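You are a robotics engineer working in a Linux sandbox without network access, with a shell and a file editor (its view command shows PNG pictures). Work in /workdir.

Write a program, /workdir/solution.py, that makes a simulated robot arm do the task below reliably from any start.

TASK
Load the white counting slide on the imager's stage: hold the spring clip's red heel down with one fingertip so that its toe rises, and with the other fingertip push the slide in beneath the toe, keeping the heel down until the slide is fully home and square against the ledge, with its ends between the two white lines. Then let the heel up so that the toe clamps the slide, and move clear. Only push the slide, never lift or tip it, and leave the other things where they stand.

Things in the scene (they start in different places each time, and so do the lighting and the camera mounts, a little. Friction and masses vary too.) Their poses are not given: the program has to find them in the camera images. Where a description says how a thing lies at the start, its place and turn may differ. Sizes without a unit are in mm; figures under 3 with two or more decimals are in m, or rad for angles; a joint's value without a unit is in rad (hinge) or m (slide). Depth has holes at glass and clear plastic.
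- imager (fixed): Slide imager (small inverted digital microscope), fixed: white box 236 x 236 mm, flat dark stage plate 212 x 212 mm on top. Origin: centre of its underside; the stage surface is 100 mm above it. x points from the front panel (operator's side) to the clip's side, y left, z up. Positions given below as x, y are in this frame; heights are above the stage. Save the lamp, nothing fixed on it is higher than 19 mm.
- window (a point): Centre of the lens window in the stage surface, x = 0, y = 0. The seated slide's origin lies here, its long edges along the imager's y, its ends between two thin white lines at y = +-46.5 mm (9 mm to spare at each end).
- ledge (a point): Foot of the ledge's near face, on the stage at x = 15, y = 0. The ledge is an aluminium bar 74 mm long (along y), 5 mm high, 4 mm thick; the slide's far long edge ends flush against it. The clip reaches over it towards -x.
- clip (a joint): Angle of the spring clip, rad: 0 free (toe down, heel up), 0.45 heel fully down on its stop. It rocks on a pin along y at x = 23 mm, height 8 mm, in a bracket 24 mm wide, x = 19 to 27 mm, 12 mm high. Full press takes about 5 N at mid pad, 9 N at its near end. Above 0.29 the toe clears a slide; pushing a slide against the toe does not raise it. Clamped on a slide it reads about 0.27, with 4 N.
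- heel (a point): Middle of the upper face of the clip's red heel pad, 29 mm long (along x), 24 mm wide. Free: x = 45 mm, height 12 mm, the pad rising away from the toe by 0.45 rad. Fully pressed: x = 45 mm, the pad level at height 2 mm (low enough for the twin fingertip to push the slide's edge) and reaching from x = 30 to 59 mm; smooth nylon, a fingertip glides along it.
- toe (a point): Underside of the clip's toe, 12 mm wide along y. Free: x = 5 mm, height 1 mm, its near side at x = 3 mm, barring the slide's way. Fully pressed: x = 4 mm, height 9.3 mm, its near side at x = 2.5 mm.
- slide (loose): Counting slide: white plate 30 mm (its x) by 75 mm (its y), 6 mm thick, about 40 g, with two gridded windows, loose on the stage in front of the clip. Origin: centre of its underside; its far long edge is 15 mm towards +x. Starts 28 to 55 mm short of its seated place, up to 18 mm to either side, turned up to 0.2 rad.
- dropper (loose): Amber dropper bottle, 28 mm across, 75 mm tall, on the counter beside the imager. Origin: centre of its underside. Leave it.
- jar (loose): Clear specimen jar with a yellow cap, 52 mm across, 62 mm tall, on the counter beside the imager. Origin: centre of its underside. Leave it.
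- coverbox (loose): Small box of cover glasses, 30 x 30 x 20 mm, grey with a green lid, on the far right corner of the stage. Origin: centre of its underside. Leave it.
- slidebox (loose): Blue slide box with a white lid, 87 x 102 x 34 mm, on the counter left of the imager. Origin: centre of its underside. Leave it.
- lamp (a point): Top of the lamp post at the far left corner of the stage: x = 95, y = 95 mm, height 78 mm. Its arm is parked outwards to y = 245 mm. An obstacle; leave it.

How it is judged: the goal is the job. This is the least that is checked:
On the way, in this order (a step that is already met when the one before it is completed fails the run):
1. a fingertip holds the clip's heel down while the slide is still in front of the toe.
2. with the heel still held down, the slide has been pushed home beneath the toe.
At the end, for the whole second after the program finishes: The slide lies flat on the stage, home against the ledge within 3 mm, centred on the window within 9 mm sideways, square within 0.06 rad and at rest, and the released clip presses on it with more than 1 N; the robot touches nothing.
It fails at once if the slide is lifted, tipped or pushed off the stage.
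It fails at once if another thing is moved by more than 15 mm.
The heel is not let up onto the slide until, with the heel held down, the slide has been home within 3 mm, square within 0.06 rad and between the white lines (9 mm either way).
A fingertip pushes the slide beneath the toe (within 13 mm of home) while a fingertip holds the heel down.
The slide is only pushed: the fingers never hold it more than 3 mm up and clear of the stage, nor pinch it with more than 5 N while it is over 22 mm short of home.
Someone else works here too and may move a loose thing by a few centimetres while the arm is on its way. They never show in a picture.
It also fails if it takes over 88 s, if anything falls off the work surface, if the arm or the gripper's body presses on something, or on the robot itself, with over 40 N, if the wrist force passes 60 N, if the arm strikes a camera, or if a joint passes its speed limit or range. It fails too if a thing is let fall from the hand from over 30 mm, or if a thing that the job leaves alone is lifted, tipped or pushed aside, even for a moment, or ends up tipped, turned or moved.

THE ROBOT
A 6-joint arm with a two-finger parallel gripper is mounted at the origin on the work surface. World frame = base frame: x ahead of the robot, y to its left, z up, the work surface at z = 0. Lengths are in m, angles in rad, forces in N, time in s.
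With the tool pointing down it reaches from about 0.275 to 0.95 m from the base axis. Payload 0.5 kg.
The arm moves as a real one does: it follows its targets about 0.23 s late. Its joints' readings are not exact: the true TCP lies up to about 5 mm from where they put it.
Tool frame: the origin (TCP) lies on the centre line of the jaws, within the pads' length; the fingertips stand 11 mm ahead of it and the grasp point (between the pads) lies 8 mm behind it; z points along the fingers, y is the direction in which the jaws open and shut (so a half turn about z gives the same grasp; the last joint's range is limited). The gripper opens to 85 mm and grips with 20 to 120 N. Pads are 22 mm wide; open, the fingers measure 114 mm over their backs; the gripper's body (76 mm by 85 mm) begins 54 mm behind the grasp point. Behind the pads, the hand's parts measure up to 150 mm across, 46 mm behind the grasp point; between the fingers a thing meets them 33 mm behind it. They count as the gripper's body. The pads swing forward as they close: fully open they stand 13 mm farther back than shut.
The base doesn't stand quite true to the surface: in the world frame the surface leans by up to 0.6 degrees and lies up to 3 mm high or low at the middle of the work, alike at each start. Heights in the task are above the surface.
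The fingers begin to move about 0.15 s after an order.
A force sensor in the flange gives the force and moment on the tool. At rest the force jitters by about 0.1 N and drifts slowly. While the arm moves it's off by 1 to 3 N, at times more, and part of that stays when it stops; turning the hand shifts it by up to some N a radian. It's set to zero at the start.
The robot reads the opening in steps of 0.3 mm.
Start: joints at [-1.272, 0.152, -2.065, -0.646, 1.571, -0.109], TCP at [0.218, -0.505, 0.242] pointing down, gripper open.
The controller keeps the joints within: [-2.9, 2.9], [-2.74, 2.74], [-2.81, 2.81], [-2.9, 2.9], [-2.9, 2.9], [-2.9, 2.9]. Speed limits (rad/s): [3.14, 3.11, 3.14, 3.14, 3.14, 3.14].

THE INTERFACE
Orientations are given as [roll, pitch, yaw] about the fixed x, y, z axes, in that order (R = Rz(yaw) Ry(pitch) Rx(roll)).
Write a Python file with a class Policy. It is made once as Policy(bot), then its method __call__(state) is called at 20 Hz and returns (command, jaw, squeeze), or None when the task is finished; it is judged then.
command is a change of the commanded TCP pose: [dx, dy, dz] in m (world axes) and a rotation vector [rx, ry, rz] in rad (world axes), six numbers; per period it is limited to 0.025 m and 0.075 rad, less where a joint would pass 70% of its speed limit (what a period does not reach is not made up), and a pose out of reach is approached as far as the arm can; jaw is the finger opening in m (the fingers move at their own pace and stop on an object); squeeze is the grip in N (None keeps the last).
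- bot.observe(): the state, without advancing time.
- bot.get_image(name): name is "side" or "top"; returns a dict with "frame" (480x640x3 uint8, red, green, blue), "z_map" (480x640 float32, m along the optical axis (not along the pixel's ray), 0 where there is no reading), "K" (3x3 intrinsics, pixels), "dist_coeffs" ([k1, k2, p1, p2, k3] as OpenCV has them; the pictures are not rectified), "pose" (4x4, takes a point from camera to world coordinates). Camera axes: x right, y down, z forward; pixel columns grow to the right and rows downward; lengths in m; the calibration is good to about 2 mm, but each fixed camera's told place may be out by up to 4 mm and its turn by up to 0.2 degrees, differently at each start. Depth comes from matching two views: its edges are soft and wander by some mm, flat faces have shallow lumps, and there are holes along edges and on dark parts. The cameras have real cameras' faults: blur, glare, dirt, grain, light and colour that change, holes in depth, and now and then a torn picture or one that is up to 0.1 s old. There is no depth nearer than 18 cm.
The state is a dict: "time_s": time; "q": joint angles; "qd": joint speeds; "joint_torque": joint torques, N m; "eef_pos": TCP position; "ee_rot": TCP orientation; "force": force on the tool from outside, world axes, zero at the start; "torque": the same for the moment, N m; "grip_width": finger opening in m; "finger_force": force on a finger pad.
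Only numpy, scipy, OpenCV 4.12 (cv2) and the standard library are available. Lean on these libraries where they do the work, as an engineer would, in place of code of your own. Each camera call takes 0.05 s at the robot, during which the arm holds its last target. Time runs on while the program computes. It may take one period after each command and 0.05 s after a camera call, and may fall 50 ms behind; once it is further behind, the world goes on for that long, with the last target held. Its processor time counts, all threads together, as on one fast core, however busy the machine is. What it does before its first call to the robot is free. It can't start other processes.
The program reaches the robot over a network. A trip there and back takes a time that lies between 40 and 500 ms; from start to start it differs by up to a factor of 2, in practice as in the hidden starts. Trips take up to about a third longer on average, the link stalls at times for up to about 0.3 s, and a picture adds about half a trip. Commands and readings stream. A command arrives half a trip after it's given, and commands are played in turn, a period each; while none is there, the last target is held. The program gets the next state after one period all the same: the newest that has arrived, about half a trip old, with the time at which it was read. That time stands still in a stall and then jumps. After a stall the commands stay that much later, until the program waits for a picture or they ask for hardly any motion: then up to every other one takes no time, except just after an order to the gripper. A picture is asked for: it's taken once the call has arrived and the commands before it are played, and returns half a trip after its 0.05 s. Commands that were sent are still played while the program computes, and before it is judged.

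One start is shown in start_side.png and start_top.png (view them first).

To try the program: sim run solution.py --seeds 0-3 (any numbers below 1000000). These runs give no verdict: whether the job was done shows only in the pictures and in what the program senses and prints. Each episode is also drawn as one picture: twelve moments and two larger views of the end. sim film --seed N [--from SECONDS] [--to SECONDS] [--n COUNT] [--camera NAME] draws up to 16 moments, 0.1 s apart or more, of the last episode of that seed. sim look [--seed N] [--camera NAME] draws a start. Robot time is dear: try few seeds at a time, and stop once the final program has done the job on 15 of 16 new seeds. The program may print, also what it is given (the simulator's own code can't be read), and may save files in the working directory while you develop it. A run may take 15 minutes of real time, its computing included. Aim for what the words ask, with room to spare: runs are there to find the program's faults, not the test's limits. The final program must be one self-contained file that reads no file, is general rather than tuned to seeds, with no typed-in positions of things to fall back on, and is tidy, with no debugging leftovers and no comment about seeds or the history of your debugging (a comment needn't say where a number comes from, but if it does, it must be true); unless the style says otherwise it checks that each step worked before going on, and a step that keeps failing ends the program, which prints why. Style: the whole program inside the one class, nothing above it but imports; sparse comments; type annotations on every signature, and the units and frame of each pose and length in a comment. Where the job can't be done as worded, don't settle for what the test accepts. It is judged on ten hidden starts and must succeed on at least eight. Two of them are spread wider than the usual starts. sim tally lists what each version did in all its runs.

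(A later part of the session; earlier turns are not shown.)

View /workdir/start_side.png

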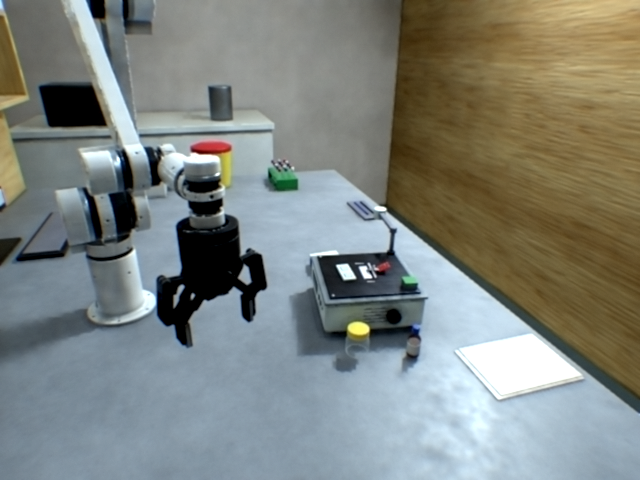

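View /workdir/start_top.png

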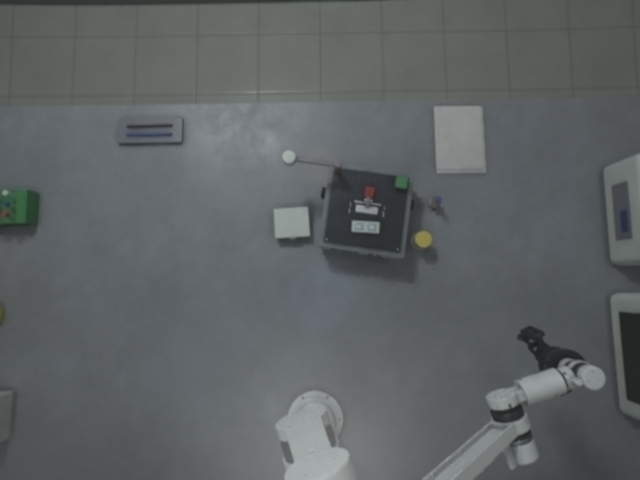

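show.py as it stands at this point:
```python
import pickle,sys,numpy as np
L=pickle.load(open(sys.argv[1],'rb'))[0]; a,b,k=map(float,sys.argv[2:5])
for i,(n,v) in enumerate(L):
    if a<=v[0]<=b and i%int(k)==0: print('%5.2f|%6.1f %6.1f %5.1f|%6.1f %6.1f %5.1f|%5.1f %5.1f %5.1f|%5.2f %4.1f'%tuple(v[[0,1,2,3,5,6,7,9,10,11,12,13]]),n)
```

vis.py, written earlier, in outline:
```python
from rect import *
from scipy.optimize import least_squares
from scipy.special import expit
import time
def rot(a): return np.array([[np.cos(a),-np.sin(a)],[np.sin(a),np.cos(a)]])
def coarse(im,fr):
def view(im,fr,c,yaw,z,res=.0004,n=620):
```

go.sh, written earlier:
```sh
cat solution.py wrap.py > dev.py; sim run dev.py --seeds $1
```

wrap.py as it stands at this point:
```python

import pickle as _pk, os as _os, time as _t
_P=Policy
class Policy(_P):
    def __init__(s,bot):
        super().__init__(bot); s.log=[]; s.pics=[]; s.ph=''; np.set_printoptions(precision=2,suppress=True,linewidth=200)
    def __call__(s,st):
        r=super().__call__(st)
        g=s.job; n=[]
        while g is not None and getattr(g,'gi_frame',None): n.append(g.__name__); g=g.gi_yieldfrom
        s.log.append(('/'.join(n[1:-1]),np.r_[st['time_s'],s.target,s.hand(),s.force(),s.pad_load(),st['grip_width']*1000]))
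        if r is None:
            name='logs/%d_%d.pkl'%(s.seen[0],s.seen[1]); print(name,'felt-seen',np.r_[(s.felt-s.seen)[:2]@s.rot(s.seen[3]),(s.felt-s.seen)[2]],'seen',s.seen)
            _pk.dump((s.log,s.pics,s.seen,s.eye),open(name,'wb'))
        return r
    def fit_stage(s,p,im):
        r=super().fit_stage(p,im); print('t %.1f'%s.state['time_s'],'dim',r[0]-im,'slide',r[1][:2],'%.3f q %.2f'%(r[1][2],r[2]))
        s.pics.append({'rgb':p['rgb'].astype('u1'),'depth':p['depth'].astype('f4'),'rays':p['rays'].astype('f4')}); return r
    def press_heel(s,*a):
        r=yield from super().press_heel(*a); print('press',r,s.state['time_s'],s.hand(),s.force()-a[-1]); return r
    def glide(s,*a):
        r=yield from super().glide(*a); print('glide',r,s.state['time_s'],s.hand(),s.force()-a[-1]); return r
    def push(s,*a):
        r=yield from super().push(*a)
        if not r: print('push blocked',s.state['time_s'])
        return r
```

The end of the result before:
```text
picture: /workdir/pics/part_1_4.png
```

```bash
cd /workdir; python3 - <<'E'
s=open('wrap.py').read()
s=s.replace("        if r is None:\n","        if np.linalg.norm(st['force'])>30: _pk.dump((s.log,),open('logs/%d_%d.pkl'%(s.seen[0],s.seen[1]),'wb'))\n        if r is None:\n").replace("st['grip_width']*1000])","st['grip_width']*1000,st['q'],st['joint_torque']])")
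open('wrap.py','w').write(s)
E
sh go.sh 4; python3 show.py logs/590_43.pkl 3 32 2
```

```text
seed 4: stopped at 24.31 s: the force at the wrist passed 60 N (24.31 s, 0.53 s of it while the program computed)
  peaks (forces smoothed over 0.04 s; joint_speed as a share of its limit): {'wrist_N': 60.86, 'joint_speed': 0.23}
  printed:
    t 0.0 dim [-0.24 -1.19  0.   -0.01] slide [-38.32  -4.08] -0.130 q 0.98
    t 14.9 dim [-0.03  0.03  0.   -0.  ] slide [-38.34  -4.12] -0.131 q 0.98
seed 4 drawn, picture: /workdir/pics/film_18_4.png
1 run
 3.07|  47.5  -10.9 115.3|  61.0  -94.9 118.8|  2.4  -0.4  -1.2| 0.00 50.0 touch_off/travel
 3.17|  45.7   -2.7 115.1|  58.2  -67.4 118.1|  3.5  -0.4   1.4| 0.00 50.0 touch_off/travel
 3.27|  45.0    0.0 115.0|  54.9  -44.4 117.5|  3.5   0.4   0.1| 0.00 50.0 touch_off/travel
 3.37|  45.0    0.0  99.0|  51.5  -26.4 116.8|  3.2   1.4   0.9| 0.00 50.0 touch_off/move
 3.47|  45.0    0.0  63.0|  48.6  -13.8 116.1|  2.9   0.2  -0.7| 0.00 50.0 touch_off/move
 3.57|  45.0    0.0  34.2|  46.7   -6.5 115.0|  3.1   0.1   1.1| 0.00 50.0 touch_off/move
 3.67|  45.0    0.0  30.0|  48.9   -2.3 109.8|  1.7  -0.4   1.2| 0.00 50.0 touch_off/settle/wait
 3.77|  45.0    0.0  30.0|  50.4   -0.3  90.1|  2.5   0.4   1.3| 0.00 50.0 touch_off/settle/wait
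 3.87|  45.0    0.0  30.0|  48.8   -0.0  62.6|  2.1   0.0  -1.0| 0.00 50.0 touch_off/settle/wait
 3.97|  45.0    0.0  30.0|  47.2   -0.2  43.9|  2.6  -1.1  -1.8| 0.00 50.0 touch_off/settle/wait
 3.97|  45.0    0.0  30.0|  47.2   -0.2  43.9|  2.6  -1.1  -1.8| 0.00 50.0 touch_off/settle/wait
 3.97|  45.0    0.0  30.0|  47.2   -0.2  43.9|  2.6  -1.1  -1.8| 0.00 50.0 touch_off/settle/wait
 4.27|  45.0    0.0  30.0|  46.3    0.2  33.3|  2.6  -0.4  -0.3| 0.00 50.0 touch_off/settle/wait
 4.37|  45.0    0.0  30.0|  45.9    0.1  32.2|  2.6  -0.3  -0.0| 0.00 50.0 touch_off/settle/wait
 4.47|  45.0    0.0  30.0|  45.5    0.0  31.4|  2.3   0.0   0.0| 0.00 50.0 touch_off/settle/wait
 4.57|  45.0    0.0  30.0|  45.4   -0.0  30.9|  2.4   0.1   0.0| 0.00 50.0 touch_off/settle/wait
 4.67|  45.0    0.0  30.0|  45.2   -0.0  30.6|  2.5  -0.0  -0.0| 0.00 50.0 touch_off/settle/wait
 4.77|  45.2   -0.1  30.0|  45.2   -0.1  30.5|  2.5  -0.2   0.4| 0.00 50.0 touch_off/move
 4.86|  45.1   -0.0  26.5|  45.1   -0.1  30.4|  2.6  -0.2   0.5| 0.00 50.0 touch_off/move
 4.97|  45.1   -0.0  20.7|  45.1   -0.1  30.3|  2.4  -0.0   0.3| 0.00 50.0 touch_off/move
 5.07|  45.0   -0.0  15.0|  45.2   -0.0  29.8|  2.1   0.4   0.1| 0.00 50.0 touch_off/move
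 5.17|  45.0   -0.0  11.5|  45.3   -0.0  27.5|  2.7   0.4  -0.1| 0.00 50.0 touch_off/move
 5.27|  45.0    0.0  10.7|  45.1   -0.0  23.0|  3.1  -0.4   0.9| 0.00 50.0 touch_off/probe
 5.36|  45.0    0.0  10.1|  44.9   -0.1  18.2|  1.6   0.3  -0.2| 0.00 50.0 touch_off/probe
 5.47|  45.0    0.0   9.5|  44.6   -0.1  13.7|  2.3  -0.2   0.0| 0.00 50.0 touch_off/probe
 5.57|  45.0    0.0   8.9|  44.7   -0.1  11.7|  2.4   0.2   0.2| 0.00 50.0 touch_off/probe
 5.67|  45.0    0.0   8.3|  44.9   -0.0  10.8|  2.4  -0.2   0.1| 0.00 50.0 touch_off/probe
 5.77|  45.0    0.0   7.7|  45.0   -0.0  10.1|  2.2  -0.1   0.1| 0.00 50.0 touch_off/probe
 5.87|  45.0    0.0   7.1|  45.0   -0.0   9.4|  2.6  -0.3  -0.0| 0.00 50.0 touch_off/probe
 5.97|  45.0    0.0   6.5|  44.9   -0.0   8.6|  2.4  -0.4  -0.0| 0.00 50.0 touch_off/probe
 6.06|  45.0    0.0   5.9|  44.9   -0.0   8.0|  2.5   0.2  -0.2| 0.00 50.0 touch_off/probe
 6.17|  45.0    0.0   5.3|  44.9   -0.0   7.3|  2.5  -0.1  -0.3| 0.00 50.0 touch_off/probe
 6.27|  45.0    0.0   4.7|  44.9   -0.0   6.7|  2.6  -0.3   0.4| 0.00 50.0 touch_off/probe
 6.37|  45.0    0.0   4.1|  44.9   -0.0   6.1|  2.2  -0.8   0.8| 0.00 50.0 touch_off/probe
 6.47|  45.0    0.0   3.5|  44.9   -0.0   5.5|  2.3  -0.6   0.2| 0.00 50.0 touch_off/probe
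 6.57|  45.0    0.0   2.9|  44.9   -0.0   4.9|  2.3  -0.1   0.7| 0.00 50.0 touch_off/probe
 6.67|  45.0    0.0   2.3|  44.9   -0.0   4.3|  2.6  -0.6   0.5| 0.00 50.0 touch_off/probe
 6.77|  45.0    0.0   1.7|  44.9   -0.0   3.7|  2.8  -0.3   0.4| 0.00 50.0 touch_off/probe
 6.87|  45.0    0.0   1.1|  44.9   -0.0   3.1|  2.9  -0.3   0.3| 0.00 50.0 touch_off/probe
 6.97|  45.0    0.0   0.5|  44.9   -0.0   2.5|  3.1  -0.4   0.2| 0.00 50.0 touch_off/probe
 7.07|  45.0    0.0  -0.1|  44.9   -0.0   1.9|  2.5  -0.6   0.5| 0.00 50.0 touch_off/probe
 7.17|  45.0    0.0  -0.7|  44.9   -0.0   1.3|  2.7  -0.4   0.3| 0.00 50.0 touch_off/probe
 7.27|  45.0    0.0   5.0|  45.0    0.0  -0.0| -2.7  -1.7   7.3| 6.74 50.0 touch_off/probe/wait
 7.37|  45.0    0.0   5.0|  45.0    0.0  -0.1| -4.8  -2.2  10.7|10.31 50.0 touch_off/probe/wait
 7.47|  45.0    0.0   5.0|  45.0    0.0  -0.1| -4.7  -2.1  10.5|10.28 50.0 touch_off/probe/wait
 7.57|  45.0    0.0   5.0|  44.9   -0.0  -0.0|  2.9   0.0   4.7| 4.27 50.0 touch_off/probe/wait
 7.67|  45.0    0.0   5.0|  44.3   -0.2   0.0|  4.3   0.6   1.4| 1.76 50.0 touch_off/probe/wait
 7.78|  45.0    0.0   5.0|  43.6   -0.4   0.7|  2.8  -0.4  -0.5| 0.00 50.0 touch_off/probe/wait
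 7.86|  45.0    0.0   5.2|  43.7   -0.3   1.9|  3.0   0.4  -0.0| 0.00 50.0 touch_off/move
 7.97|  45.0    0.0   6.0|  43.9   -0.3   3.0|  2.5   0.5  -0.2| 0.00 50.0 touch_off/move
 8.07|  45.0    1.0   6.0|  43.9   -0.3   3.5|  2.5   0.2  -0.5| 0.00 50.0 touch_off/probe
 8.17|  45.0    2.0   6.0|  43.9   -0.3   3.9|  2.6  -0.0  -0.5| 0.00 50.0 touch_off/probe
 8.27|  45.0    3.0   6.0|  43.8   -0.3   4.4|  2.5   0.6  -0.2| 0.00 50.0 touch_off/probe
 8.37|  45.0    4.0   6.0|  43.7    0.4   4.6|  2.3   0.4  -0.4| 0.00 50.0 touch_off/probe
 8.47|  45.0    5.0   6.0|  44.3    1.4   5.3|  1.8   0.2  -0.2| 0.00 50.0 touch_off/probe
 8.57|  45.0    6.0   6.0|  44.7    2.4   5.9|  2.2  -0.4  -0.6| 0.00 50.0 touch_off/probe
 8.67|  45.0    7.0   6.0|  44.8    3.4   6.3|  2.8  -0.5  -0.2| 0.00 50.0 touch_off/probe
 8.77|  45.0    8.0   6.0|  45.0    4.4   6.7|  2.5  -0.4  -0.3| 0.00 50.0 touch_off/probe
 8.87|  45.0    9.0   6.0|  45.1    5.4   7.0|  2.4  -0.8  -0.1| 0.00 50.0 touch_off/probe
 8.97|  45.0   10.0   6.0|  45.2    6.4   7.4|  3.0  -0.6  -0.0| 0.00 50.0 touch_off/probe
 9.06|  45.0   11.0   6.0|  45.3    7.4   7.7|  2.3  -0.6   0.1| 0.00 50.0 touch_off/probe
 9.17|  45.0   12.0   6.0|  45.4    8.5   7.9|  2.1  -0.5   1.0| 0.00 50.0 touch_off/probe
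 9.27|  45.0   13.0   6.0|  45.2    9.4   7.1|  2.7  -0.7   0.1| 0.00 50.0 touch_off/probe
 9.37|  45.0   14.0   6.0|  45.0   10.3   6.4|  2.3  -0.5   0.3| 0.00 50.0 touch_off/probe
 9.47|  45.0   15.0   6.0|  44.9   11.3   6.0|  2.6  -0.5   0.4| 0.00 50.0 touch_off/probe
 9.57|  45.0   16.0   6.0|  44.9   12.3   5.9|  2.4  -1.0   0.5| 0.00 50.0 touch_off/probe
 9.67|  45.0   17.0   6.0|  44.9   13.3   5.9|  3.0  -0.3   0.5| 0.00 50.0 touch_off/probe
 9.77|  45.0   18.0   6.0|  44.9   14.3   5.8|  2.4  -0.6   0.1| 0.00 50.0 touch_off/probe
 9.87|  45.0   19.0   6.0|  44.9   15.3   5.8|  2.6  -0.9   0.3| 0.00 50.0 touch_off/probe
 9.97|  45.0    8.0   6.0|  44.9   13.0   5.7|  2.4  -3.0   0.9| 2.31 50.0 touch_off/probe
10.07|  45.0    8.0   6.0|  45.0   13.1   5.6|  1.3  -5.7   1.2| 5.10 50.0 touch_off/probe/wait
10.18|  45.0    8.0   6.0|  45.0   13.2   5.5|  1.2  -6.8   1.9| 6.32 50.0 touch_off/probe/wait
10.27|  45.0    8.0   6.0|  45.0   13.1   5.5| -0.1  -5.4   1.4| 5.01 50.0 touch_off/probe/wait
10.38|  45.0    8.0   6.0|  45.2   12.9   5.5|  1.6  -1.3  -0.0| 0.77 50.0 touch_off/probe/wait
10.47|  45.0    8.0   6.0|  45.6   12.1   5.6|  2.3  -0.5   0.6| 0.00 50.0 touch_off/probe/wait
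10.57|  45.0    2.0   6.0|  45.2   10.6   4.8|  2.6   0.1  -0.1| 0.00 50.0 touch_off/move
10.67|  45.0    0.0   5.1|  44.7    9.3   4.1|  2.4  -0.2  -0.0| 0.00 50.0 touch_off/move
10.77|  45.0    0.0   2.5|  44.7    7.8   4.3|  2.2  -0.3  -0.4| 0.00 50.0 touch_off/move
10.87|  44.0    0.0   2.5|  44.9    4.6   5.0|  1.8   0.1   0.3| 0.00 50.0 touch_off/probe
10.97|  43.0    0.0   2.5|  45.0    2.0   4.9|  2.8   0.3   0.2| 0.00 50.0 touch_off/probe
11.06|  42.0    0.0   2.5|  45.0    0.9   4.5|  2.4   0.1   0.3| 0.00 50.0 touch_off/probe
11.17|  41.0    0.0   2.5|  44.5    0.4   4.0|  2.4  -0.1   0.4| 0.00 50.0 touch_off/probe
11.27|  40.0    0.0   2.5|  43.5    0.1   3.2|  2.4   0.2   0.4| 0.00 50.0 touch_off/probe
11.36|  39.0    0.0   2.5|  42.6   -0.1   2.5|  1.9  -0.2   0.3| 0.00 50.0 touch_off/probe
11.47|  38.0    0.0   2.5|  41.4   -0.4   1.5|  2.7  -0.1   0.4| 0.00 50.0 touch_off/probe
11.57|  37.0    0.0   2.5|  40.4   -0.7   1.1|  2.4  -0.2  -0.3| 0.00 50.0 touch_off/probe
11.67|  36.0    0.0   2.5|  39.6   -0.9   1.5|  2.9   0.5  -0.4| 0.00 50.0 touch_off/probe
11.77|  35.0    0.0   2.5|  38.9   -1.1   2.0|  3.0  -0.0  -0.2| 0.00 50.0 touch_off/probe
11.87|  34.0    0.0   2.5|  38.0   -1.3   2.2|  2.9  -0.2   0.0| 0.00 50.0 touch_off/probe
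11.97|  33.0    0.0   2.5|  37.1   -1.6   2.2|  2.5  -0.1   0.2| 0.00 50.0 touch_off/probe
12.07|  32.0    0.0   2.5|  36.0   -1.5   2.2|  2.8   0.1  -0.2| 0.00 50.0 touch_off/probe
12.16|  31.0    0.0   2.5|  34.9   -1.0   2.2|  2.6   0.3   0.2| 0.00 50.0 touch_off/probe
12.27|  30.0    0.0   2.5|  33.7   -0.5   2.3|  2.7   0.3  -0.3| 0.00 50.0 touch_off/probe
12.30|  29.5    0.0   2.5|  33.3   -0.4   2.3|  2.7  -0.4  -0.2| 0.00 50.0 touch_off/probe
12.47|  28.5    0.0   2.5|  31.5   -0.1   2.3|  2.6  -0.1   0.1| 0.00 50.0 touch_off/probe
12.57|  27.5    0.0   2.5|  30.6   -0.0   2.3|  2.4  -0.2  -0.0| 0.00 50.0 touch_off/probe
12.67|  26.5    0.0   2.5|  29.6   -0.0   2.3|  2.6   0.1   0.3| 0.00 50.0 touch_off/probe
12.77|  35.0    0.0   2.5|  30.0    0.0   2.5|  3.9  -0.3   0.3| 0.83 50.0 touch_off/probe
12.87|  35.0    0.0   2.5|  29.5    0.0   2.9|  5.4  -0.4  -0.1| 1.99 50.0 touch_off/probe/wait
12.97|  35.0    0.0   2.5|  29.4    0.0   3.0|  4.9  -0.3   0.4| 1.91 50.0 touch_off/probe/wait
13.06|  35.0    0.0   2.5|  29.6    0.2   3.2|  1.7  -0.5  -0.2| 0.00 50.0 touch_off/probe/wait
13.16|  35.0    0.0   4.8|  31.6    0.7   3.8|  2.7  -0.2  -0.2| 0.00 50.0 line_up/look/travel/rise/move
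13.27|  35.0    0.0  21.9|  33.2    1.1   3.4|  2.3   0.1   0.8| 0.00 50.0 line_up/look/travel/rise/move
13.37|  35.0    0.0  50.7|  33.4    1.2   2.9|  2.2   0.3   0.7| 0.00 50.0 line_up/look/travel/rise/move
13.46|  35.0    0.0  82.1|  32.4    0.9   3.7|  2.5   0.0  -1.2| 0.00 50.0 line_up/look/travel/rise/move
13.57|  35.0    0.0 106.1|  32.1    0.8  17.7|  2.5   0.5  -2.0| 0.00 50.0 line_up/look/travel/rise/move
13.67|  35.0    0.0 115.0|  33.4    1.2  42.1|  1.1   0.7   0.4| 0.00 50.0 line_up/look/travel/rise/move
13.78|  31.7    6.5 115.4|  34.9    1.6  71.6|  1.6  -0.8  -0.3| 0.00 50.0 line_up/look/travel
13.87|  21.6   25.2 116.4|  35.6    1.8  91.9|  2.3  -0.3  -0.6| 0.00 50.0 line_up/look/travel
13.97|   4.8   53.4 118.1|  35.2    1.8 104.4|  2.4  -0.7   0.7| 0.00 50.0 line_up/look/travel
14.07| -18.4   87.4 120.2|  30.9    8.0 109.4|  3.6  -0.1  -0.9| 0.00 50.0 line_up/look/travel
14.16| -46.5  122.9 122.5|  23.5   23.3 113.3|  3.3   0.1  -0.4| 0.00 50.0 line_up/look/travel
14.26| -76.9  156.0 124.8|  10.9   48.3 117.9|  3.6  -1.4  -0.1| 0.00 50.0 line_up/look/travel
14.37|-106.1  183.6 126.9| -10.9   81.4 120.5|  3.1  -1.1   0.3| 0.00 50.0 line_up/look/travel
14.47|-130.4  203.9 128.6| -36.2  114.4 122.7|  3.0  -3.5   2.3| 0.00 50.0 line_up/look/travel
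14.57|-146.5  216.1 129.6| -64.0  146.1 125.1|  2.2  -0.6   1.5| 0.00 50.0 line_up/look/travel
14.67|-152.1  220.2 130.0| -91.6  173.7 127.2|  1.9   0.4   0.4| 0.00 50.0 line_up/look/travel
14.78|-152.1  220.2 130.0|-117.3  196.3 129.1|  2.8  -0.8  -0.1| 0.00 50.0 line_up/look/wait
14.87|-152.1  220.2 130.0|-132.7  208.7 130.2|  3.2   0.6  -0.7| 0.00 50.0 line_up/look/wait
15.57|-148.5  215.1 129.7|-152.0  220.1 129.8|  2.6  -0.3   0.1| 0.00 50.0 line_up/push_sideways/push/push/approach/travel
15.68|-138.1  199.9 128.9|-152.1  220.1 129.8|  2.8  -0.5   0.4| 0.00 50.0 line_up/push_sideways/push/push/approach/travel
15.78|-122.9  175.3 127.6|-152.4  219.8 129.6|  1.8   0.0   0.6| 0.00 50.0 line_up/push_sideways/push/push/approach/travel
15.88|-105.3  142.8 126.0|-149.2  214.1 128.9|  2.5   0.1   0.7| 0.00 50.0 line_up/push_sideways/push/push/approach/travel
15.98| -87.9  104.5 124.0|-139.6  199.8 128.0|  1.6  -0.5  -0.7| 0.00 50.0 line_up/push_sideways/push/push/approach/travel
16.07| -72.9   63.3 122.0|-127.4  180.7 127.1|  1.0  -1.3  -0.0| 0.00 50.0 line_up/push_sideways/push/push/approach/travel
16.18| -61.7   22.5 120.0|-112.3  154.0 125.8|  0.7   0.0  -0.2| 0.00 50.0 line_up/push_sideways/push/push/approach/travel
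16.27| -54.4  -14.5 118.2|-100.9  131.4 124.8|  1.9   0.6   0.4| 0.00 50.0 line_up/push_sideways/push/push/approach/travel
16.38| -50.4  -44.9 116.7| -86.1   97.5 123.0|  0.9   0.9  -0.6| 0.00 50.0 line_up/push_sideways/push/push/approach/travel
16.48| -48.7  -66.5 115.6| -73.2   61.0 121.2|  0.8  -0.1   1.7| 0.00 50.0 line_up/push_sideways/push/push/approach/travel
16.58| -48.2  -77.6 115.1| -63.0   23.8 119.5|  4.8  -4.4  -1.6| 0.00 50.0 line_up/push_sideways/push/push/approach/travel
16.68| -48.2  -79.0 113.3| -56.1  -10.4 117.8|  3.9  -1.8   0.1| 0.00 50.0 line_up/push_sideways/push/push/approach/move
16.78| -48.2  -79.0 100.2| -52.2  -38.5 116.5|  2.4  -1.5   0.5| 0.00 50.0 line_up/push_sideways/push/push/approach/move
16.88| -48.2  -79.0  77.6| -50.4  -58.3 115.5|  1.3   0.2   0.2| 0.00 50.0 line_up/push_sideways/push/push/approach/move
16.98| -48.2  -79.0  51.4| -49.1  -69.2 114.3|  1.9  -1.0   0.4| 0.00 50.0 line_up/push_sideways/push/push/approach/move
17.07| -48.2  -79.0  28.8| -47.8  -73.9 111.6|  2.2   0.2   1.8| 0.00 50.0 line_up/push_sideways/push/push/approach/move
17.18| -48.2  -79.0  15.7| -46.9  -76.3  97.5|  2.1   0.4   1.3| 0.00 50.0 line_up/push_sideways/push/push/approach/move
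17.27| -48.2  -79.0  14.0| -46.8  -77.2  78.3|  2.7  -1.1   0.7| 0.00 50.0 line_up/push_sideways/push/push/approach/settle/wait
17.38| -48.2  -79.0  14.0| -47.1  -77.8  55.4|  2.7  -0.4   1.3| 0.00 50.0 line_up/push_sideways/push/push/approach/settle/wait
17.48| -48.2  -79.0  14.0| -48.1  -78.2  34.6|  2.9  -0.1  -0.9| 0.00 50.0 line_up/push_sideways/push/push/approach/settle/wait
17.58| -48.2  -79.0  14.0| -48.7  -78.4  23.4|  1.9   0.4  -0.4| 0.00 50.0 line_up/push_sideways/push/push/approach/settle/wait
17.68| -48.2  -79.0  14.0| -48.3  -78.5  19.0|  2.7  -0.0   0.0| 0.00 50.0 line_up/push_sideways/push/push/approach/settle/wait
17.79| -48.2  -79.0  14.0| -47.8  -78.7  17.1|  2.2   0.1   0.3| 0.00 50.0 line_up/push_sideways/push/push/approach/settle/wait
17.88| -48.2  -79.0  14.0| -47.8  -78.8  16.1|  1.6  -0.3   0.3| 0.00 50.0 line_up/push_sideways/push/push/approach/settle/wait
17.98| -48.2  -79.0  14.0| -47.9  -79.0  15.1|  2.1  -0.2   0.3| 0.00 50.0 line_up/push_sideways/push/push/approach/settle/wait
18.08| -48.2  -79.0  14.0| -48.1  -79.1  14.6|  2.4  -0.5   0.5| 0.00 50.0 line_up/push_sideways/push/push/approach/settle/wait
18.18| -48.2  -79.0  14.0| -48.1  -79.1  14.2|  2.2  -0.8   0.5| 0.00 50.0 line_up/push_sideways/push/push/approach/settle/wait
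18.28| -48.2  -79.0  13.9| -48.2  -79.1  14.0|  2.4  -0.5  -0.0| 0.00 50.0 line_up/push_sideways/push/push
18.38| -48.2  -79.0  13.0| -48.2  -79.1  13.9|  2.6  -0.6   0.2| 0.00 50.0 line_up/push_sideways/push/push
18.48| -48.2  -79.0  11.4| -48.2  -79.0  13.9|  2.6  -0.5   0.1| 0.00 50.0 line_up/push_sideways/push/push
18.57| -48.2  -79.0   9.4| -48.2  -79.0  13.7|  2.1  -0.8   0.1| 0.00 50.0 line_up/push_sideways/push/push
18.68| -48.2  -79.0   7.1| -48.2  -79.0  13.0|  1.6  -0.6   0.2| 0.00 50.0 line_up/push_sideways/push/push
18.78| -48.2  -79.0   5.1| -48.2  -79.0  11.6|  1.7  -0.4   0.1| 0.00 50.0 line_up/push_sideways/push/push
18.88| -48.2  -79.0   3.5| -48.3  -79.0   9.9|  2.1  -0.7   0.8| 0.00 50.0 line_up/push_sideways/push/push
18.98| -48.2  -79.0   2.6| -48.3  -79.0   7.7|  2.3  -0.6   0.4| 0.00 50.0 line_up/push_sideways/push/push
19.08| -48.2  -79.0   2.5| -48.4  -79.0   5.7|  2.2  -0.5   0.1| 0.00 50.0 line_up/push_sideways/push/push
19.18| -48.2  -79.0   2.5| -48.4  -79.0   4.1|  1.9   0.2  -0.0| 0.00 50.0 line_up/push_sideways/push/push
19.28| -48.2  -79.0   2.5| -48.4  -79.0   3.1|  2.0  -0.3  -0.0| 0.00 50.0 line_up/push_sideways/push/push
19.38| -48.2  -79.0   2.5| -48.3  -79.0   2.6|  2.0  -0.4   0.4| 0.00 50.0 line_up/push_sideways/push/push
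19.48| -48.1  -78.7   2.5| -48.3  -79.0   2.5|  2.0  -0.3   0.4| 0.00 50.0 line_up/push_sideways/push/push
19.58| -47.8  -76.5   2.5| -48.2  -79.0   2.5|  2.0  -0.2   0.3| 0.00 50.0 line_up/push_sideways/push/push
19.68| -47.4  -73.1   2.5| -48.3  -79.0   2.4|  2.0  -0.2   0.6| 0.00 50.0 line_up/push_sideways/push/push
19.78| -47.0  -70.1   2.5| -48.3  -79.0   2.2|  1.6   0.1   0.4| 0.00 50.0 line_up/push_sideways/push/push
19.88| -46.9  -68.9   2.5| -48.5  -78.9   1.6|  2.2  -0.6   0.9| 0.00 50.0 line_up/push_sideways/push/push
19.98| -46.9  -68.9   2.5| -49.3  -76.7   0.8|  2.2  -0.4  -0.3| 0.00 50.0 line_up/push_sideways/push/push
20.09| -46.9  -68.9   2.5| -48.7  -73.3   1.1|  2.1  -0.6   0.1| 0.00 50.0 line_up/push_sideways/push/push
20.18| -46.9  -68.9   2.5| -47.8  -71.2   1.6|  2.1  -0.4   0.4| 0.08 50.0 line_up/push_sideways/push/push
20.28| -46.9  -68.9   2.5| -47.4  -70.0   2.0|  2.1  -0.7   0.4| 0.07 50.0 line_up/push_sideways/push/push
20.38| -46.9  -68.9   2.5| -47.2  -69.4   2.1|  2.2  -0.3  -0.2| 0.08 50.0 line_up/push_sideways/push/push
20.48| -46.9  -68.9   2.5| -47.1  -69.2   2.2|  2.3  -0.4   0.2| 0.08 50.0 line_up/push_sideways/push/push
20.58| -47.5  -72.8   2.3| -47.1  -69.1   2.2|  2.2  -0.5   0.1| 0.08 50.0 line_up/push_sideways/push/push/move
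20.68| -47.7  -74.1   6.2| -47.0  -69.0   2.2|  1.9  -0.6   0.1| 0.06 50.0 line_up/push_sideways/push/push/rise/move
20.77| -47.7  -74.1  18.0| -47.0  -69.0   2.2|  2.1  -0.3   0.1| 0.06 50.0 line_up/push_sideways/push/push/rise/move
20.88| -50.8  -65.4  17.5| -47.0  -69.2   2.2|  2.1  -0.1   0.4| 0.00 50.0 line_up/push_forward/push/push/approach/move
20.98| -58.6  -43.5  16.3| -48.2  -70.8   4.2|  2.1  -0.4  -0.9| 0.00 50.0 line_up/push_forward/push/push/approach/move
21.07| -67.4  -18.5  15.0| -48.3  -71.2  10.5|  2.0  -0.1   0.6| 0.00 50.0 line_up/push_forward/push/push/approach/move
21.18| -73.2   -2.2  14.1| -49.5  -66.3  15.1|  2.1  -0.9   0.4| 0.00 50.0 line_up/push_forward/push/push/approach/move
21.27| -74.0    0.0  14.0| -54.5  -50.9  16.1|  1.6  -0.0   0.2| 0.00 50.0 line_up/push_forward/push/push/approach/settle/wait
21.38| -74.0    0.0  14.0| -62.0  -30.2  16.1|  2.9  -0.1   0.7| 0.00 50.0 line_up/push_forward/push/push/approach/settle/wait
21.48| -74.0    0.0  14.0| -67.9  -15.3  16.1|  1.2   0.4   0.8| 0.00 50.0 line_up/push_forward/push/push/approach/settle/wait
21.59| -74.0    0.0  14.0| -71.6   -6.8  15.9|  1.6  -0.1   0.9| 0.00 50.0 line_up/push_forward/push/push/approach/settle/wait
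21.68| -74.0    0.0  14.0| -73.3   -3.6  15.0|  2.2   0.1   0.8| 0.00 50.0 line_up/push_forward/push/push/approach/settle/wait
21.78| -74.0    0.0  14.0| -74.3   -2.1  13.9|  2.1  -0.4   0.3| 0.00 50.0 line_up/push_forward/push/push/approach/settle/wait
21.88| -74.0    0.0  14.0| -74.6   -1.3  13.5|  2.0  -0.7   0.4| 0.00 50.0 line_up/push_forward/push/push/approach/settle/wait
21.98| -74.0    0.0  14.0| -74.8   -0.9  13.4|  2.3  -0.3   0.7| 0.00 50.0 line_up/push_forward/push/push/approach/settle/wait
22.08| -74.0    0.0  14.0| -74.7   -0.6  13.4|  2.3  -0.2   0.5| 0.00 50.0 line_up/push_forward/push/push/approach/settle/wait
22.18| -74.0    0.0  14.0| -74.3   -0.3  13.6|  2.5  -0.0   0.2| 0.00 50.0 line_up/push_forward/push/push/approach/settle/wait
22.29| -74.0    0.0  13.9| -74.2   -0.2  13.7|  2.6  -0.2   0.2| 0.00 50.0 line_up/push_forward/push/push
22.38| -74.0    0.0  13.0| -74.2   -0.1  13.7|  2.8  -0.1   0.4| 0.00 50.0 line_up/push_forward/push/push
22.48| -74.0    0.0  11.4| -74.2   -0.1  13.7|  2.4   0.1   0.4| 0.00 50.0 line_up/push_forward/push/push
22.58| -74.0    0.0   9.4| -74.1   -0.0  13.6|  2.5  -0.3   0.3| 0.00 50.0 line_up/push_forward/push/push
22.68| -74.0    0.0   7.1| -73.9    0.0  13.1|  2.6  -0.2   0.1| 0.00 50.0 line_up/push_forward/push/push
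22.77| -74.0    0.0   5.1| -73.6    0.1  12.0|  2.0   0.0   0.7| 0.00 50.0 line_up/push_forward/push/push
22.88| -74.0    0.0   3.5| -73.3    0.3  10.4|  3.0  -0.8   0.7| 0.00 50.0 line_up/push_forward/push/push
22.98| -74.0    0.0   2.6| -72.9    0.4   8.6|  2.4  -0.8   0.1| 0.00 50.0 line_up/push_forward/push/push
23.08| -74.0    0.0   2.5| -72.5    0.5   6.9|  1.9  -0.5   0.7| 0.00 50.0 line_up/push_forward/push/push
23.18| -74.0    0.0   2.5| -72.2    0.6   5.5|  2.1  -0.1   0.5| 0.00 50.0 line_up/push_forward/push/push
23.28| -74.0    0.0   2.5| -72.8    0.4   4.0|  2.3  -0.1   0.8| 0.00 50.0 line_up/push_forward/push/push
23.38| -74.0    0.0   2.5| -73.5    0.2   3.1|  2.1  -0.8  -0.0| 0.00 50.0 line_up/push_forward/push/push
23.48| -74.0    0.0   2.5| -73.7    0.1   2.8|  2.3  -0.4   0.5| 0.00 50.0 line_up/push_forward/push/push
23.58| -73.9    0.0   2.5| -73.8    0.1   2.6|  2.4  -0.5   0.3| 0.00 50.0 line_up/push_forward/push/push
23.69| -73.0    0.0   2.5| -74.0    0.0   2.5|  2.2  -0.6   0.1| 0.00 50.0 line_up/push_forward/push/push
23.77| -71.1    0.0   2.5| -74.0    0.0   2.4|  2.2  -0.5   0.1| 0.00 50.0 line_up/push_forward/push/push
23.88| -68.6    0.0   2.5| -74.1   -0.0   2.2|  2.2  -0.3   0.6| 0.00 50.0 line_up/push_forward/push/push
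23.98| -65.4    0.0   2.5| -74.2   -0.1   1.7|  1.8  -0.5   0.2| 0.00 50.0 line_up/push_forward/push/push
24.08| -64.2    0.0   2.4| -74.1    0.0   1.0| -8.8  -4.8  14.2|13.49 50.0 line_up/push_forward/push/push/move
24.18| -68.4    0.0   2.0| -73.9    0.2   0.9|-22.8 -10.8  30.1|29.59 50.0 line_up/push_forward/push/push/move
```

```bash
cd /workdir; cat > kin.py <<'E'
import pickle,numpy as np
from scipy.optimize import least_squares
from vis import rot
np.set_printoptions(precision=2,suppress=True,linewidth=200)
L=pickle.load(open('logs/590_43.pkl','rb'))[0]; A=np.array([v for n,v in L]); A=A[A[:,0]>12.8]
q=A[:,14:20]; tau=A[:,20:26]
def fk(p,q):
    f=q[:,1]-q[:,2]; w=f+q[:,3]
    r=p[0]*np.sin(q[:,1])+p[1]*np.sin(f)+p[2]*np.sin(w)+p[8]*np.cos(w); z=p[3]+p[0]*np.cos(q[:,1])+p[1]*np.cos(f)+p[2]*np.cos(w)-p[8]*np.sin(w)
    lat=p[4]+p[8]*(q[:,4]-np.pi/2)*p[9]
    X=np.c_[r*np.cos(q[:,0])-lat*np.sin(q[:,0]),r*np.sin(q[:,0])+lat*np.cos(q[:,0])]
    return np.c_[(X-p[5:7])@rot(p[7]),z]
r=least_squares(lambda p:(fk(p,q)-A[:,5:8]).ravel(),[600,500,100,200,0,590,43,-.29,250,1]); p=r.x; print(p,r.fun.std())
def ik(X,q0):
    def f(x): return fk(p,np.array([[x[0],x[1],x[2],np.pi/2-x[1]+x[2],np.pi/2,0]]))[0]-X
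    x=least_squares(f,q0[:3]).x; return np.r_[x,np.pi/2-x[1]+x[2]]
Q=np.array([ik(a[1:4],b) for a,b in zip(A,q)])
i0=np.searchsorted(A[:,0],19.4)
for i in range(i0-14,len(A)):
    print('%.2f'%A[i,0],(Q[i]-Q[i0])*1000,(q[i,:4]-Q[i0])*1000,tau[i,:4],A[i,5:8])
print(q[i0])
E
python3 kin.py
```

```text
[436.74 409.65 153.6  153.13  59.96 590.63  46.86  -0.3  202.35   1.  ] 1.9687362321032087e-05
18.73 [-0.   -8.97  1.36 10.32] [  0.11 -24.7    3.14  26.51] [-5.17 -4.07  3.59 -2.93] [-48.2  -79.01  12.37]
18.78 [-0.   -6.46  0.97  7.43] [  0.11 -22.87   2.82  24.44] [-5.21 -4.18  3.73 -3.02] [-48.21 -79.01  11.62]
18.84 [-0.   -4.26  0.63  4.9 ] [  0.11 -20.36   2.39  21.63] [-5.17 -4.44  3.53 -2.86] [-48.24 -79.01  10.59]
18.88 [-0.   -2.45  0.36  2.82] [  0.12 -18.77   2.11  19.86] [-5.2  -4.51  3.66 -2.9 ] [-48.27 -79.01   9.94]
18.93 [-0.   -1.11  0.16  1.27] [  0.12 -15.83   1.63  16.59] [-5.21 -4.97  3.68 -2.98] [-48.29 -79.02   8.74]
18.98 [-0.   -0.28  0.04  0.32] [  0.11 -13.25   1.21  13.71] [-5.31 -5.23  3.51 -2.86] [-48.31 -79.02   7.7 ]
19.03 [-0. -0.  0.  0.] [  0.11 -10.71   0.8   10.87] [-5.23 -5.6   3.58 -2.95] [-48.34 -79.02   6.67]
19.08 [-0. -0.  0.  0.] [ 0.11 -8.3   0.43  8.17] [-5.17 -5.81  3.65 -2.88] [-48.35 -79.03   5.7 ]
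19.13 [-0. -0.  0.  0.] [ 0.11 -6.12  0.09  5.71] [-5.18 -6.1   3.78 -2.88] [-48.37 -79.03   4.82]
19.18 [-0. -0.  0.  0.] [ 0.11 -4.25 -0.2   3.6 ] [-5.18 -6.32  3.58 -2.92] [-48.38 -79.03   4.08]
19.23 [-0. -0.  0.  0.] [ 0.12 -2.75 -0.43  1.9 ] [-5.08 -6.4   3.65 -2.98] [-48.39 -79.03   3.48]
19.28 [-0. -0.  0.  0.] [ 0.11 -1.66 -0.59  0.61] [-5.27 -6.44  3.63 -2.92] [-48.37 -79.03   3.06]
19.33 [-0. -0.  0.  0.] [ 0.12 -0.94 -0.69 -0.32] [-5.17 -6.22  3.61 -3.05] [-48.35 -79.02   2.79]
19.38 [-0. -0.  0.  0.] [ 0.12 -0.5  -0.75 -0.98] [-5.25 -6.04  3.56 -2.9 ] [-48.32 -79.02   2.64]
19.43 [0. 0. 0. 0.] [ 0.12 -0.24 -0.79 -1.44] [-5.23 -5.77  3.6  -2.9 ] [-48.29 -79.01   2.56]
19.48 [0.57 0.18 0.31 0.14] [ 0.12 -0.08 -0.81 -1.75] [-5.17 -5.67  3.56 -2.86] [-48.26 -79.01   2.52]
19.52 [2.2  0.68 1.22 0.53] [ 0.11  0.02 -0.82 -1.93] [-5.18 -5.63  3.58 -3.02] [-48.25 -79.01   2.49]
19.58 [4.69 1.46 2.61 1.14] [ 0.11  0.12 -0.85 -2.09] [-5.18 -5.5   3.47 -2.95] [-48.24 -79.01   2.46]
19.63 [7.75 2.43 4.33 1.9 ] [ 0.11  0.2  -0.86 -2.18] [-5.08 -5.49  3.56 -2.93] [-48.24 -79.01   2.42]
19.68 [10.99  3.46  6.17  2.71] [ 0.12  0.29 -0.86 -2.22] [-4.35 -5.35  3.76 -2.99] [-48.25 -79.01   2.38]
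19.73 [14.03  4.44  7.91  3.47] [ 0.12  0.43 -0.86 -2.22] [-2.74 -5.24  4.1  -2.92] [-48.27 -79.01   2.31]
19.78 [16.51  5.24  9.34  4.1 ] [ 0.11  0.69 -0.86 -2.22] [ 0.39 -4.95  4.88 -2.78] [-48.31 -79.02   2.18]
19.83 [18.12  5.77 10.28  4.51] [ 0.12  1.12 -0.86 -2.21] [ 4.61 -4.91  6.13 -2.54] [-48.37 -79.03   1.95]
19.88 [18.68  5.95 10.61  4.66] [ 0.46  1.73 -0.86 -2.22] [ 6.68 -4.94  7.81 -2.37] [-48.51 -78.87   1.64]
19.94 [18.68  5.95 10.61  4.66] [ 2.57  2.63 -0.86 -2.22] [ 6.06 -5.28 10.09 -1.93] [-48.94 -77.83   1.17]
19.98 [18.68  5.95 10.61  4.66] [ 4.86  3.35 -0.77 -2.19] [ 5.52 -5.57 11.22 -1.66] [-49.33 -76.69   0.83]
20.03 [18.68  5.95 10.61  4.66] [ 7.87  4.19  0.34 -2.2 ] [ 4.94 -5.99 11.07 -1.19] [-49.27 -75.1    0.79]
20.09 [18.68  5.95 10.61  4.66] [11.14  5.02  2.69 -1.7 ] [ 4.59 -6.   10.39 -1.05] [-48.67 -73.28   1.12]
20.13 [18.68  5.95 10.61  4.66] [13.04  5.45  4.38 -0.82] [ 4.39 -6.13 10.12 -1.18] [-48.25 -72.21   1.37]
20.18 [18.68  5.95 10.61  4.66] [14.81  5.8   5.98 -0.07] [ 4.5  -5.94 10.15 -1.22] [-47.84 -71.2    1.64]
20.23 [18.68  5.95 10.61  4.66] [16.08  6.01  7.09  0.46] [ 4.64 -5.85 10.18 -1.19] [-47.56 -70.48   1.85]
20.28 [18.68  5.95 10.61  4.66] [16.96  6.13  7.79  0.9 ] [ 4.71 -5.83 10.27 -1.08] [-47.4  -69.99   1.97]
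20.33 [18.68  5.95 10.61  4.66] [17.56  6.21  8.27  1.24] [ 4.83 -5.7  10.37 -1.18] [-47.31 -69.66   2.05]
20.38 [18.68  5.95 10.61  4.66] [17.96  6.26  8.61  1.49] [ 4.8  -5.79 10.35 -1.11] [-47.24 -69.43   2.11]
20.43 [18.68  5.95 10.61  4.66] [18.23  6.3   8.86  1.68] [ 4.84 -5.7  10.46 -1.05] [-47.18 -69.28   2.15]
20.48 [18.68  5.95 10.61  4.66] [18.41  6.33  9.06  1.83] [ 4.88 -5.73 10.42 -1.18] [-47.14 -69.18   2.18]
20.53 [16.32  5.28  9.06  3.78] [18.52  6.35  9.22  1.93] [ 5.04 -5.62 10.48 -1.19] [-47.09 -69.11   2.21]
20.58 [11.58  3.96  5.99  2.03] [18.61  6.38  9.34  2.03] [ 4.97 -5.67 10.36 -1.11] [-47.06 -69.06   2.23]
20.63 [9.2  3.3  4.47 1.17] [18.66  6.39  9.42  2.09] [ 4.98 -5.65 10.42 -1.11] [-47.04 -69.03   2.24]
20.68 [ 9.2  -6.63  5.97 12.59] [18.68  6.39  9.47  2.13] [ 4.38 -5.83 10.28 -1.17] [-47.02 -69.01   2.25]
20.73 [  9.2  -26.24   9.3   35.54] [18.68  6.4   9.47  2.12] [ 1.98 -6.78  9.56 -1.27] [-47.02 -69.01   2.25]
20.77 [  9.2  -35.92  11.12  47.04] [18.69  6.39  9.47  2.12] [-1.31 -8.29  8.58 -1.48] [-47.02 -69.01   2.25]
20.82 [ 13.69 -35.85  10.69  46.55] [18.68  6.39  9.48  2.12] [ -5.34 -12.43   7.24  -1.62] [-47.02 -69.01   2.25]
20.88 [ 26.64 -35.55   9.61  45.17] [18.24  6.37  9.49  2.54] [ -6.09 -28.92   6.69  -0.8 ] [-47.02 -69.24   2.21]
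20.93 [ 46.55 -34.82   8.41  43.24] [17.26  5.02  9.45  6.73] [ -5.53 -36.81   6.7   -0.96] [-47.54 -69.86   2.25]
20.98 [ 71.06 -33.47   7.69  41.16] [15.62 -1.63  9.44 16.35] [ -4.5  -32.48   7.17  -1.21] [-48.24 -70.84   4.24]
21.03 [ 97.22 -31.49   7.82  39.31] [ 14.94 -10.13   9.47  23.51] [ -2.62 -24.22   7.24  -1.16] [-48.33 -71.22   7.58]
21.07 [121.84 -29.12   8.8   37.92] [ 14.95 -17.09   9.48  28.11] [  6.64 -19.51   7.1   -1.06] [-48.26 -71.2   10.5 ]
21.13 [141.91 -26.83  10.21  37.04] [ 17.89 -24.59   9.48  32.65] [ 11.89 -17.39   6.57  -1.16] [-48.55 -69.71  13.71]
21.18 [155.01 -25.16  11.42  36.59] [ 24.74 -27.91   9.48  34.69] [ 12.   -17.94   6.06  -1.08] [-49.53 -66.26  15.12]
21.23 [159.56 -24.55  11.9   36.45] [ 40.8  -30.07   9.47  36.13] [ 10.23 -19.56   5.77  -1.09] [-52.03 -58.22  16.02]
21.27 [159.56 -24.55  11.9   36.45] [ 55.57 -30.29   9.46  36.46] [  8.46 -20.31   5.78  -1.16] [-54.48 -50.88  16.08]
21.33 [159.56 -24.55  11.9   36.45] [ 78.3  -30.29   9.45  36.54] [  6.13 -16.52   6.57  -1.33] [-58.43 -39.64  16.06]
21.38 [159.56 -24.55  11.9   36.45] [ 97.58 -30.29   9.45  36.55] [  3.69 -13.27   7.17  -1.48] [-61.96 -30.17  16.06]
21.43 [159.56 -24.55  11.9   36.45] [114.56 -30.29   9.45  36.55] [  2.22 -10.49   7.7   -1.7 ] [-65.22 -21.89  16.06]
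21.48 [159.56 -24.55  11.9   36.45] [128.09 -30.29   9.44  36.54] [ 1.79 -7.26  7.96 -1.8 ] [-67.92 -15.34  16.06]
21.52 [159.56 -24.55  11.9   36.45] [136.63 -30.29   9.45  36.54] [ 2.12 -4.55  8.2  -2.04] [-69.66 -11.22  16.06]
21.59 [159.56 -24.55  11.9   36.45] [145.93 -29.96   9.45  36.54] [ 2.88 -3.66  8.62 -2.3 ] [-71.64  -6.77  15.89]
21.62 [159.56 -24.55  11.9   36.45] [149.03 -29.42   9.45  36.53] [ 3.41 -4.03  8.9  -2.47] [-72.37  -5.31  15.61]
21.68 [159.56 -24.55  11.9   36.45] [152.76 -28.17   9.45  36.54] [ 3.94 -5.23  9.22 -2.62] [-73.33  -3.58  14.96]
21.73 [159.56 -24.55  11.9   36.45] [154.78 -27.1    9.45  36.55] [ 4.21 -5.7   9.62 -2.88] [-73.91  -2.66  14.4 ]
21.78 [159.56 -24.55  11.9   36.45] [156.13 -26.2    9.45  36.54] [ 4.51 -5.9   9.78 -3.05] [-74.31  -2.06  13.94]
21.83 [159.56 -24.55  11.9   36.45] [157.06 -25.54   9.45  35.95] [ 4.68 -5.84  9.99 -2.89] [-74.49  -1.61  13.68]
21.88 [159.56 -24.55  11.9   36.45] [157.71 -25.1    9.45  35.5 ] [ 4.64 -5.71 10.28 -2.99] [-74.6   -1.29  13.52]
21.93 [159.56 -24.55  11.9   36.45] [158.19 -24.81   9.45  35.24] [ 4.93 -5.61 10.74 -2.91] [-74.7   -1.05  13.41]
21.98 [159.56 -24.55  11.9   36.45] [158.55 -24.63   9.45  35.02] [ 4.83 -5.36 10.9  -2.94] [-74.75  -0.88  13.35]
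22.03 [159.56 -24.55  11.9   36.45] [158.82 -24.49   9.46  34.84] [ 4.83 -5.32 11.11 -3.02] [-74.8   -0.74  13.31]
22.08 [159.56 -24.55  11.9   36.45] [159.05 -24.4    9.76  34.75] [ 4.85 -5.4  10.74 -2.87] [-74.68  -0.58  13.39]
22.13 [159.56 -24.55  11.9   36.45] [159.21 -24.33  10.2   34.57] [ 4.95 -5.45 10.63 -2.91] [-74.46  -0.42  13.54]
22.18 [159.56 -24.55  11.9   36.45] [159.34 -24.27  10.52  34.47] [ 4.77 -5.26 10.46 -2.92] [-74.31  -0.3   13.65]
22.23 [159.56 -24.55  11.9   36.45] [159.43 -24.24  10.7   34.41] [ 4.85 -5.29 10.6  -2.86] [-74.23  -0.22  13.71]
22.29 [159.56 -24.28  11.85  36.13] [159.53 -24.2   10.77  34.37] [ 4.94 -5.4  10.65 -2.93] [-74.21  -0.16  13.72]
22.34 [159.56 -23.48  11.7   35.18] [159.59 -24.18  10.8   34.33] [ 4.9  -5.31 10.55 -2.91] [-74.2   -0.13  13.72]
22.38 [159.56 -22.17  11.47  33.64] [159.62 -24.16  10.82  34.3 ] [ 4.92 -5.32 10.68 -2.96] [-74.2   -0.11  13.72]
22.43 [159.56 -20.41  11.16  31.56] [159.65 -24.14  10.85  34.27] [ 4.84 -5.32 10.64 -2.79] [-74.19  -0.09  13.73]
22.48 [159.56 -18.26  10.78  29.04] [159.68 -24.1   10.87  34.17] [ 4.91 -5.03 10.57 -2.91] [-74.17  -0.07  13.73]
22.53 [159.56 -15.8   10.35  26.15] [159.69 -23.95  10.87  33.91] [ 4.98 -4.66 10.59 -3.02] [-74.14  -0.05  13.69]
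22.58 [159.56 -13.13   9.9   23.03] [159.7  -23.59  10.87  33.37] [ 4.9  -4.54 10.47 -2.9 ] [-74.08  -0.03  13.59]
22.63 [159.56 -10.34   9.44  19.78] [159.72 -22.93  10.88  32.48] [ 4.9  -4.18 10.26 -2.96] [-74.     0.01  13.39]
22.68 [159.56  -7.54   8.99  16.53] [159.72 -22.07  10.87  31.44] [ 4.92 -4.04 10.   -2.79] [-73.92   0.03  13.1 ]
22.73 [159.56  -4.85   8.56  13.41] [159.73 -20.44  10.88  29.52] [ 4.82 -4.16  9.61 -2.95] [-73.77   0.09  12.54]
22.77 [159.56  -2.37   8.17  10.54] [159.73 -18.96  10.88  27.83] [ 4.84 -4.34  9.15 -2.96] [-73.64   0.13  12.04]
22.83 [159.56  -0.18   7.84   8.02] [159.73 -16.52  10.88  25.08] [ 4.82 -4.56  8.45 -2.98] [-73.44   0.19  11.18]
22.88 [159.56   1.61   7.57   5.96] [159.73 -14.17  10.88  22.44] [ 4.89 -4.8   7.66 -2.96] [-73.25   0.26  10.37]
22.93 [159.56   2.95   7.37   4.43] [159.72 -11.67  10.88  19.65] [ 4.95 -4.94  7.   -2.96] [-73.05   0.32   9.49]
22.98 [159.56   3.77   7.25   3.48] [159.73  -9.11  10.88  16.78] [ 4.86 -5.31  6.29 -2.89] [-72.85   0.38   8.6 ]
23.03 [159.56   4.05   7.21   3.16] [159.72  -6.58  10.88  13.96] [ 4.99 -5.65  5.24 -2.96] [-72.66   0.45   7.71]
23.08 [159.56   4.05   7.21   3.16] [159.72  -4.19  10.89  11.28] [ 4.88 -5.91  4.52 -2.94] [-72.47   0.51   6.88]
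23.13 [159.56   4.05   7.21   3.16] [159.72  -2.03  10.89   8.85] [ 4.92 -6.12  3.62 -3.07] [-72.31   0.56   6.13]
23.18 [159.56   4.05   7.21   3.16] [159.72  -0.18  10.8    6.7 ] [ 4.89 -6.42  3.14 -2.89] [-72.2    0.59   5.46]
23.24 [159.56   4.05   7.21   3.16] [159.73   1.5   10.     4.76] [ 4.97 -6.49  3.4  -2.93] [-72.49   0.5    4.59]
23.28 [159.56   4.05   7.21   3.16] [159.72   2.38   9.22   3.79] [ 4.8  -6.56  3.55 -2.86] [-72.84   0.39   4.  ]
23.33 [159.56   4.05   7.21   3.16] [159.72   3.1    8.37   2.9 ] [ 5.07 -6.4   3.69 -2.91] [-73.22   0.26   3.45]
23.38 [159.56   4.05   7.21   3.16] [159.72   3.56   7.77   2.24] [ 5.   -6.11  3.7  -2.98] [-73.47   0.18   3.1 ]
23.43 [159.56   4.05   7.21   3.16] [159.72   3.83   7.39   1.77] [ 4.97 -5.96  3.67 -2.96] [-73.62   0.13   2.89]
23.48 [159.56   4.05   7.21   3.16] [159.72   3.99   7.14   1.45] [ 4.93 -5.78  3.43 -2.91] [-73.72   0.1    2.77]
23.53 [159.56   4.05   7.21   3.16] [159.72   4.09   6.96   1.23] [ 4.9  -5.68  3.42 -2.92] [-73.78   0.08   2.68]
23.58 [159.49   4.21   7.49   3.29] [159.72   4.18   6.82   1.09] [ 4.87 -5.53  3.48 -2.82] [-73.84   0.06   2.61]
23.63 [159.28   4.68   8.34   3.66] [159.72   4.25   6.7    1.01] [ 4.96 -5.75  3.61 -2.93] [-73.9    0.04   2.54]
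23.69 [158.94   5.46   9.73   4.27] [159.72   4.32   6.59   0.94] [ 4.9  -5.66  3.61 -2.98] [-73.96   0.02   2.48]
23.73 [158.47   6.53  11.65   5.12] [159.72   4.37   6.54   0.91] [ 4.8  -5.51  3.47 -2.8 ] [-73.99   0.01   2.44]
23.77 [157.87   7.89  14.07   6.18] [159.72   4.42   6.52   0.91] [ 4.84 -5.53  3.57 -2.9 ] [-74.     0.01   2.4 ]
23.83 [157.17   9.5   16.95   7.45] [159.72   4.54   6.52   0.9 ] [ 4.6  -5.26  4.12 -2.95] [-74.02   0.     2.34]
23.88 [156.37  11.34  20.24   8.9 ] [159.73   4.77   6.52   0.91] [ 4.14 -5.01  4.79 -2.75] [-74.05  -0.01   2.22]
23.93 [155.49  13.39  23.91  10.52] [159.72   5.19   6.52   0.9 ] [ 3.6  -4.94  6.14 -2.59] [-74.11  -0.03   2.  ]
23.98 [154.53  15.61  27.88  12.28] [159.72   5.83   6.52   0.9 ] [ 2.62 -4.83  8.08 -2.22] [-74.2   -0.05   1.67]
24.04 [153.53  17.96  32.11  14.15] [159.72   6.89   6.58   0.77] [ 1.3  -4.87 10.94 -1.65] [-74.3   -0.08   1.16]
24.08 [153.87  17.3   30.67  13.36] [159.76   7.45   7.18   1.05] [ 0.1  -1.67 11.64 -1.28] [-74.14   0.04   1.04]
24.13 [154.84  15.44  26.56  11.12] [159.77   7.75   7.99   2.41] [-1.15  2.58 13.52 -1.56] [-74.03   0.12   0.97]
24.18 [156.31  12.66  20.44   7.78] [159.78   8.01   9.13   4.6 ] [-2.51  5.81 15.14 -2.01] [-73.9    0.21   0.91]
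24.23 [158.06   9.39  13.23   3.83] [159.79   8.35  10.47   7.09] [-3.54  8.72 16.55 -2.45] [-73.74   0.32   0.82]
[-0.14  0.37 -2.24 -1.05  1.57  0.29]
```

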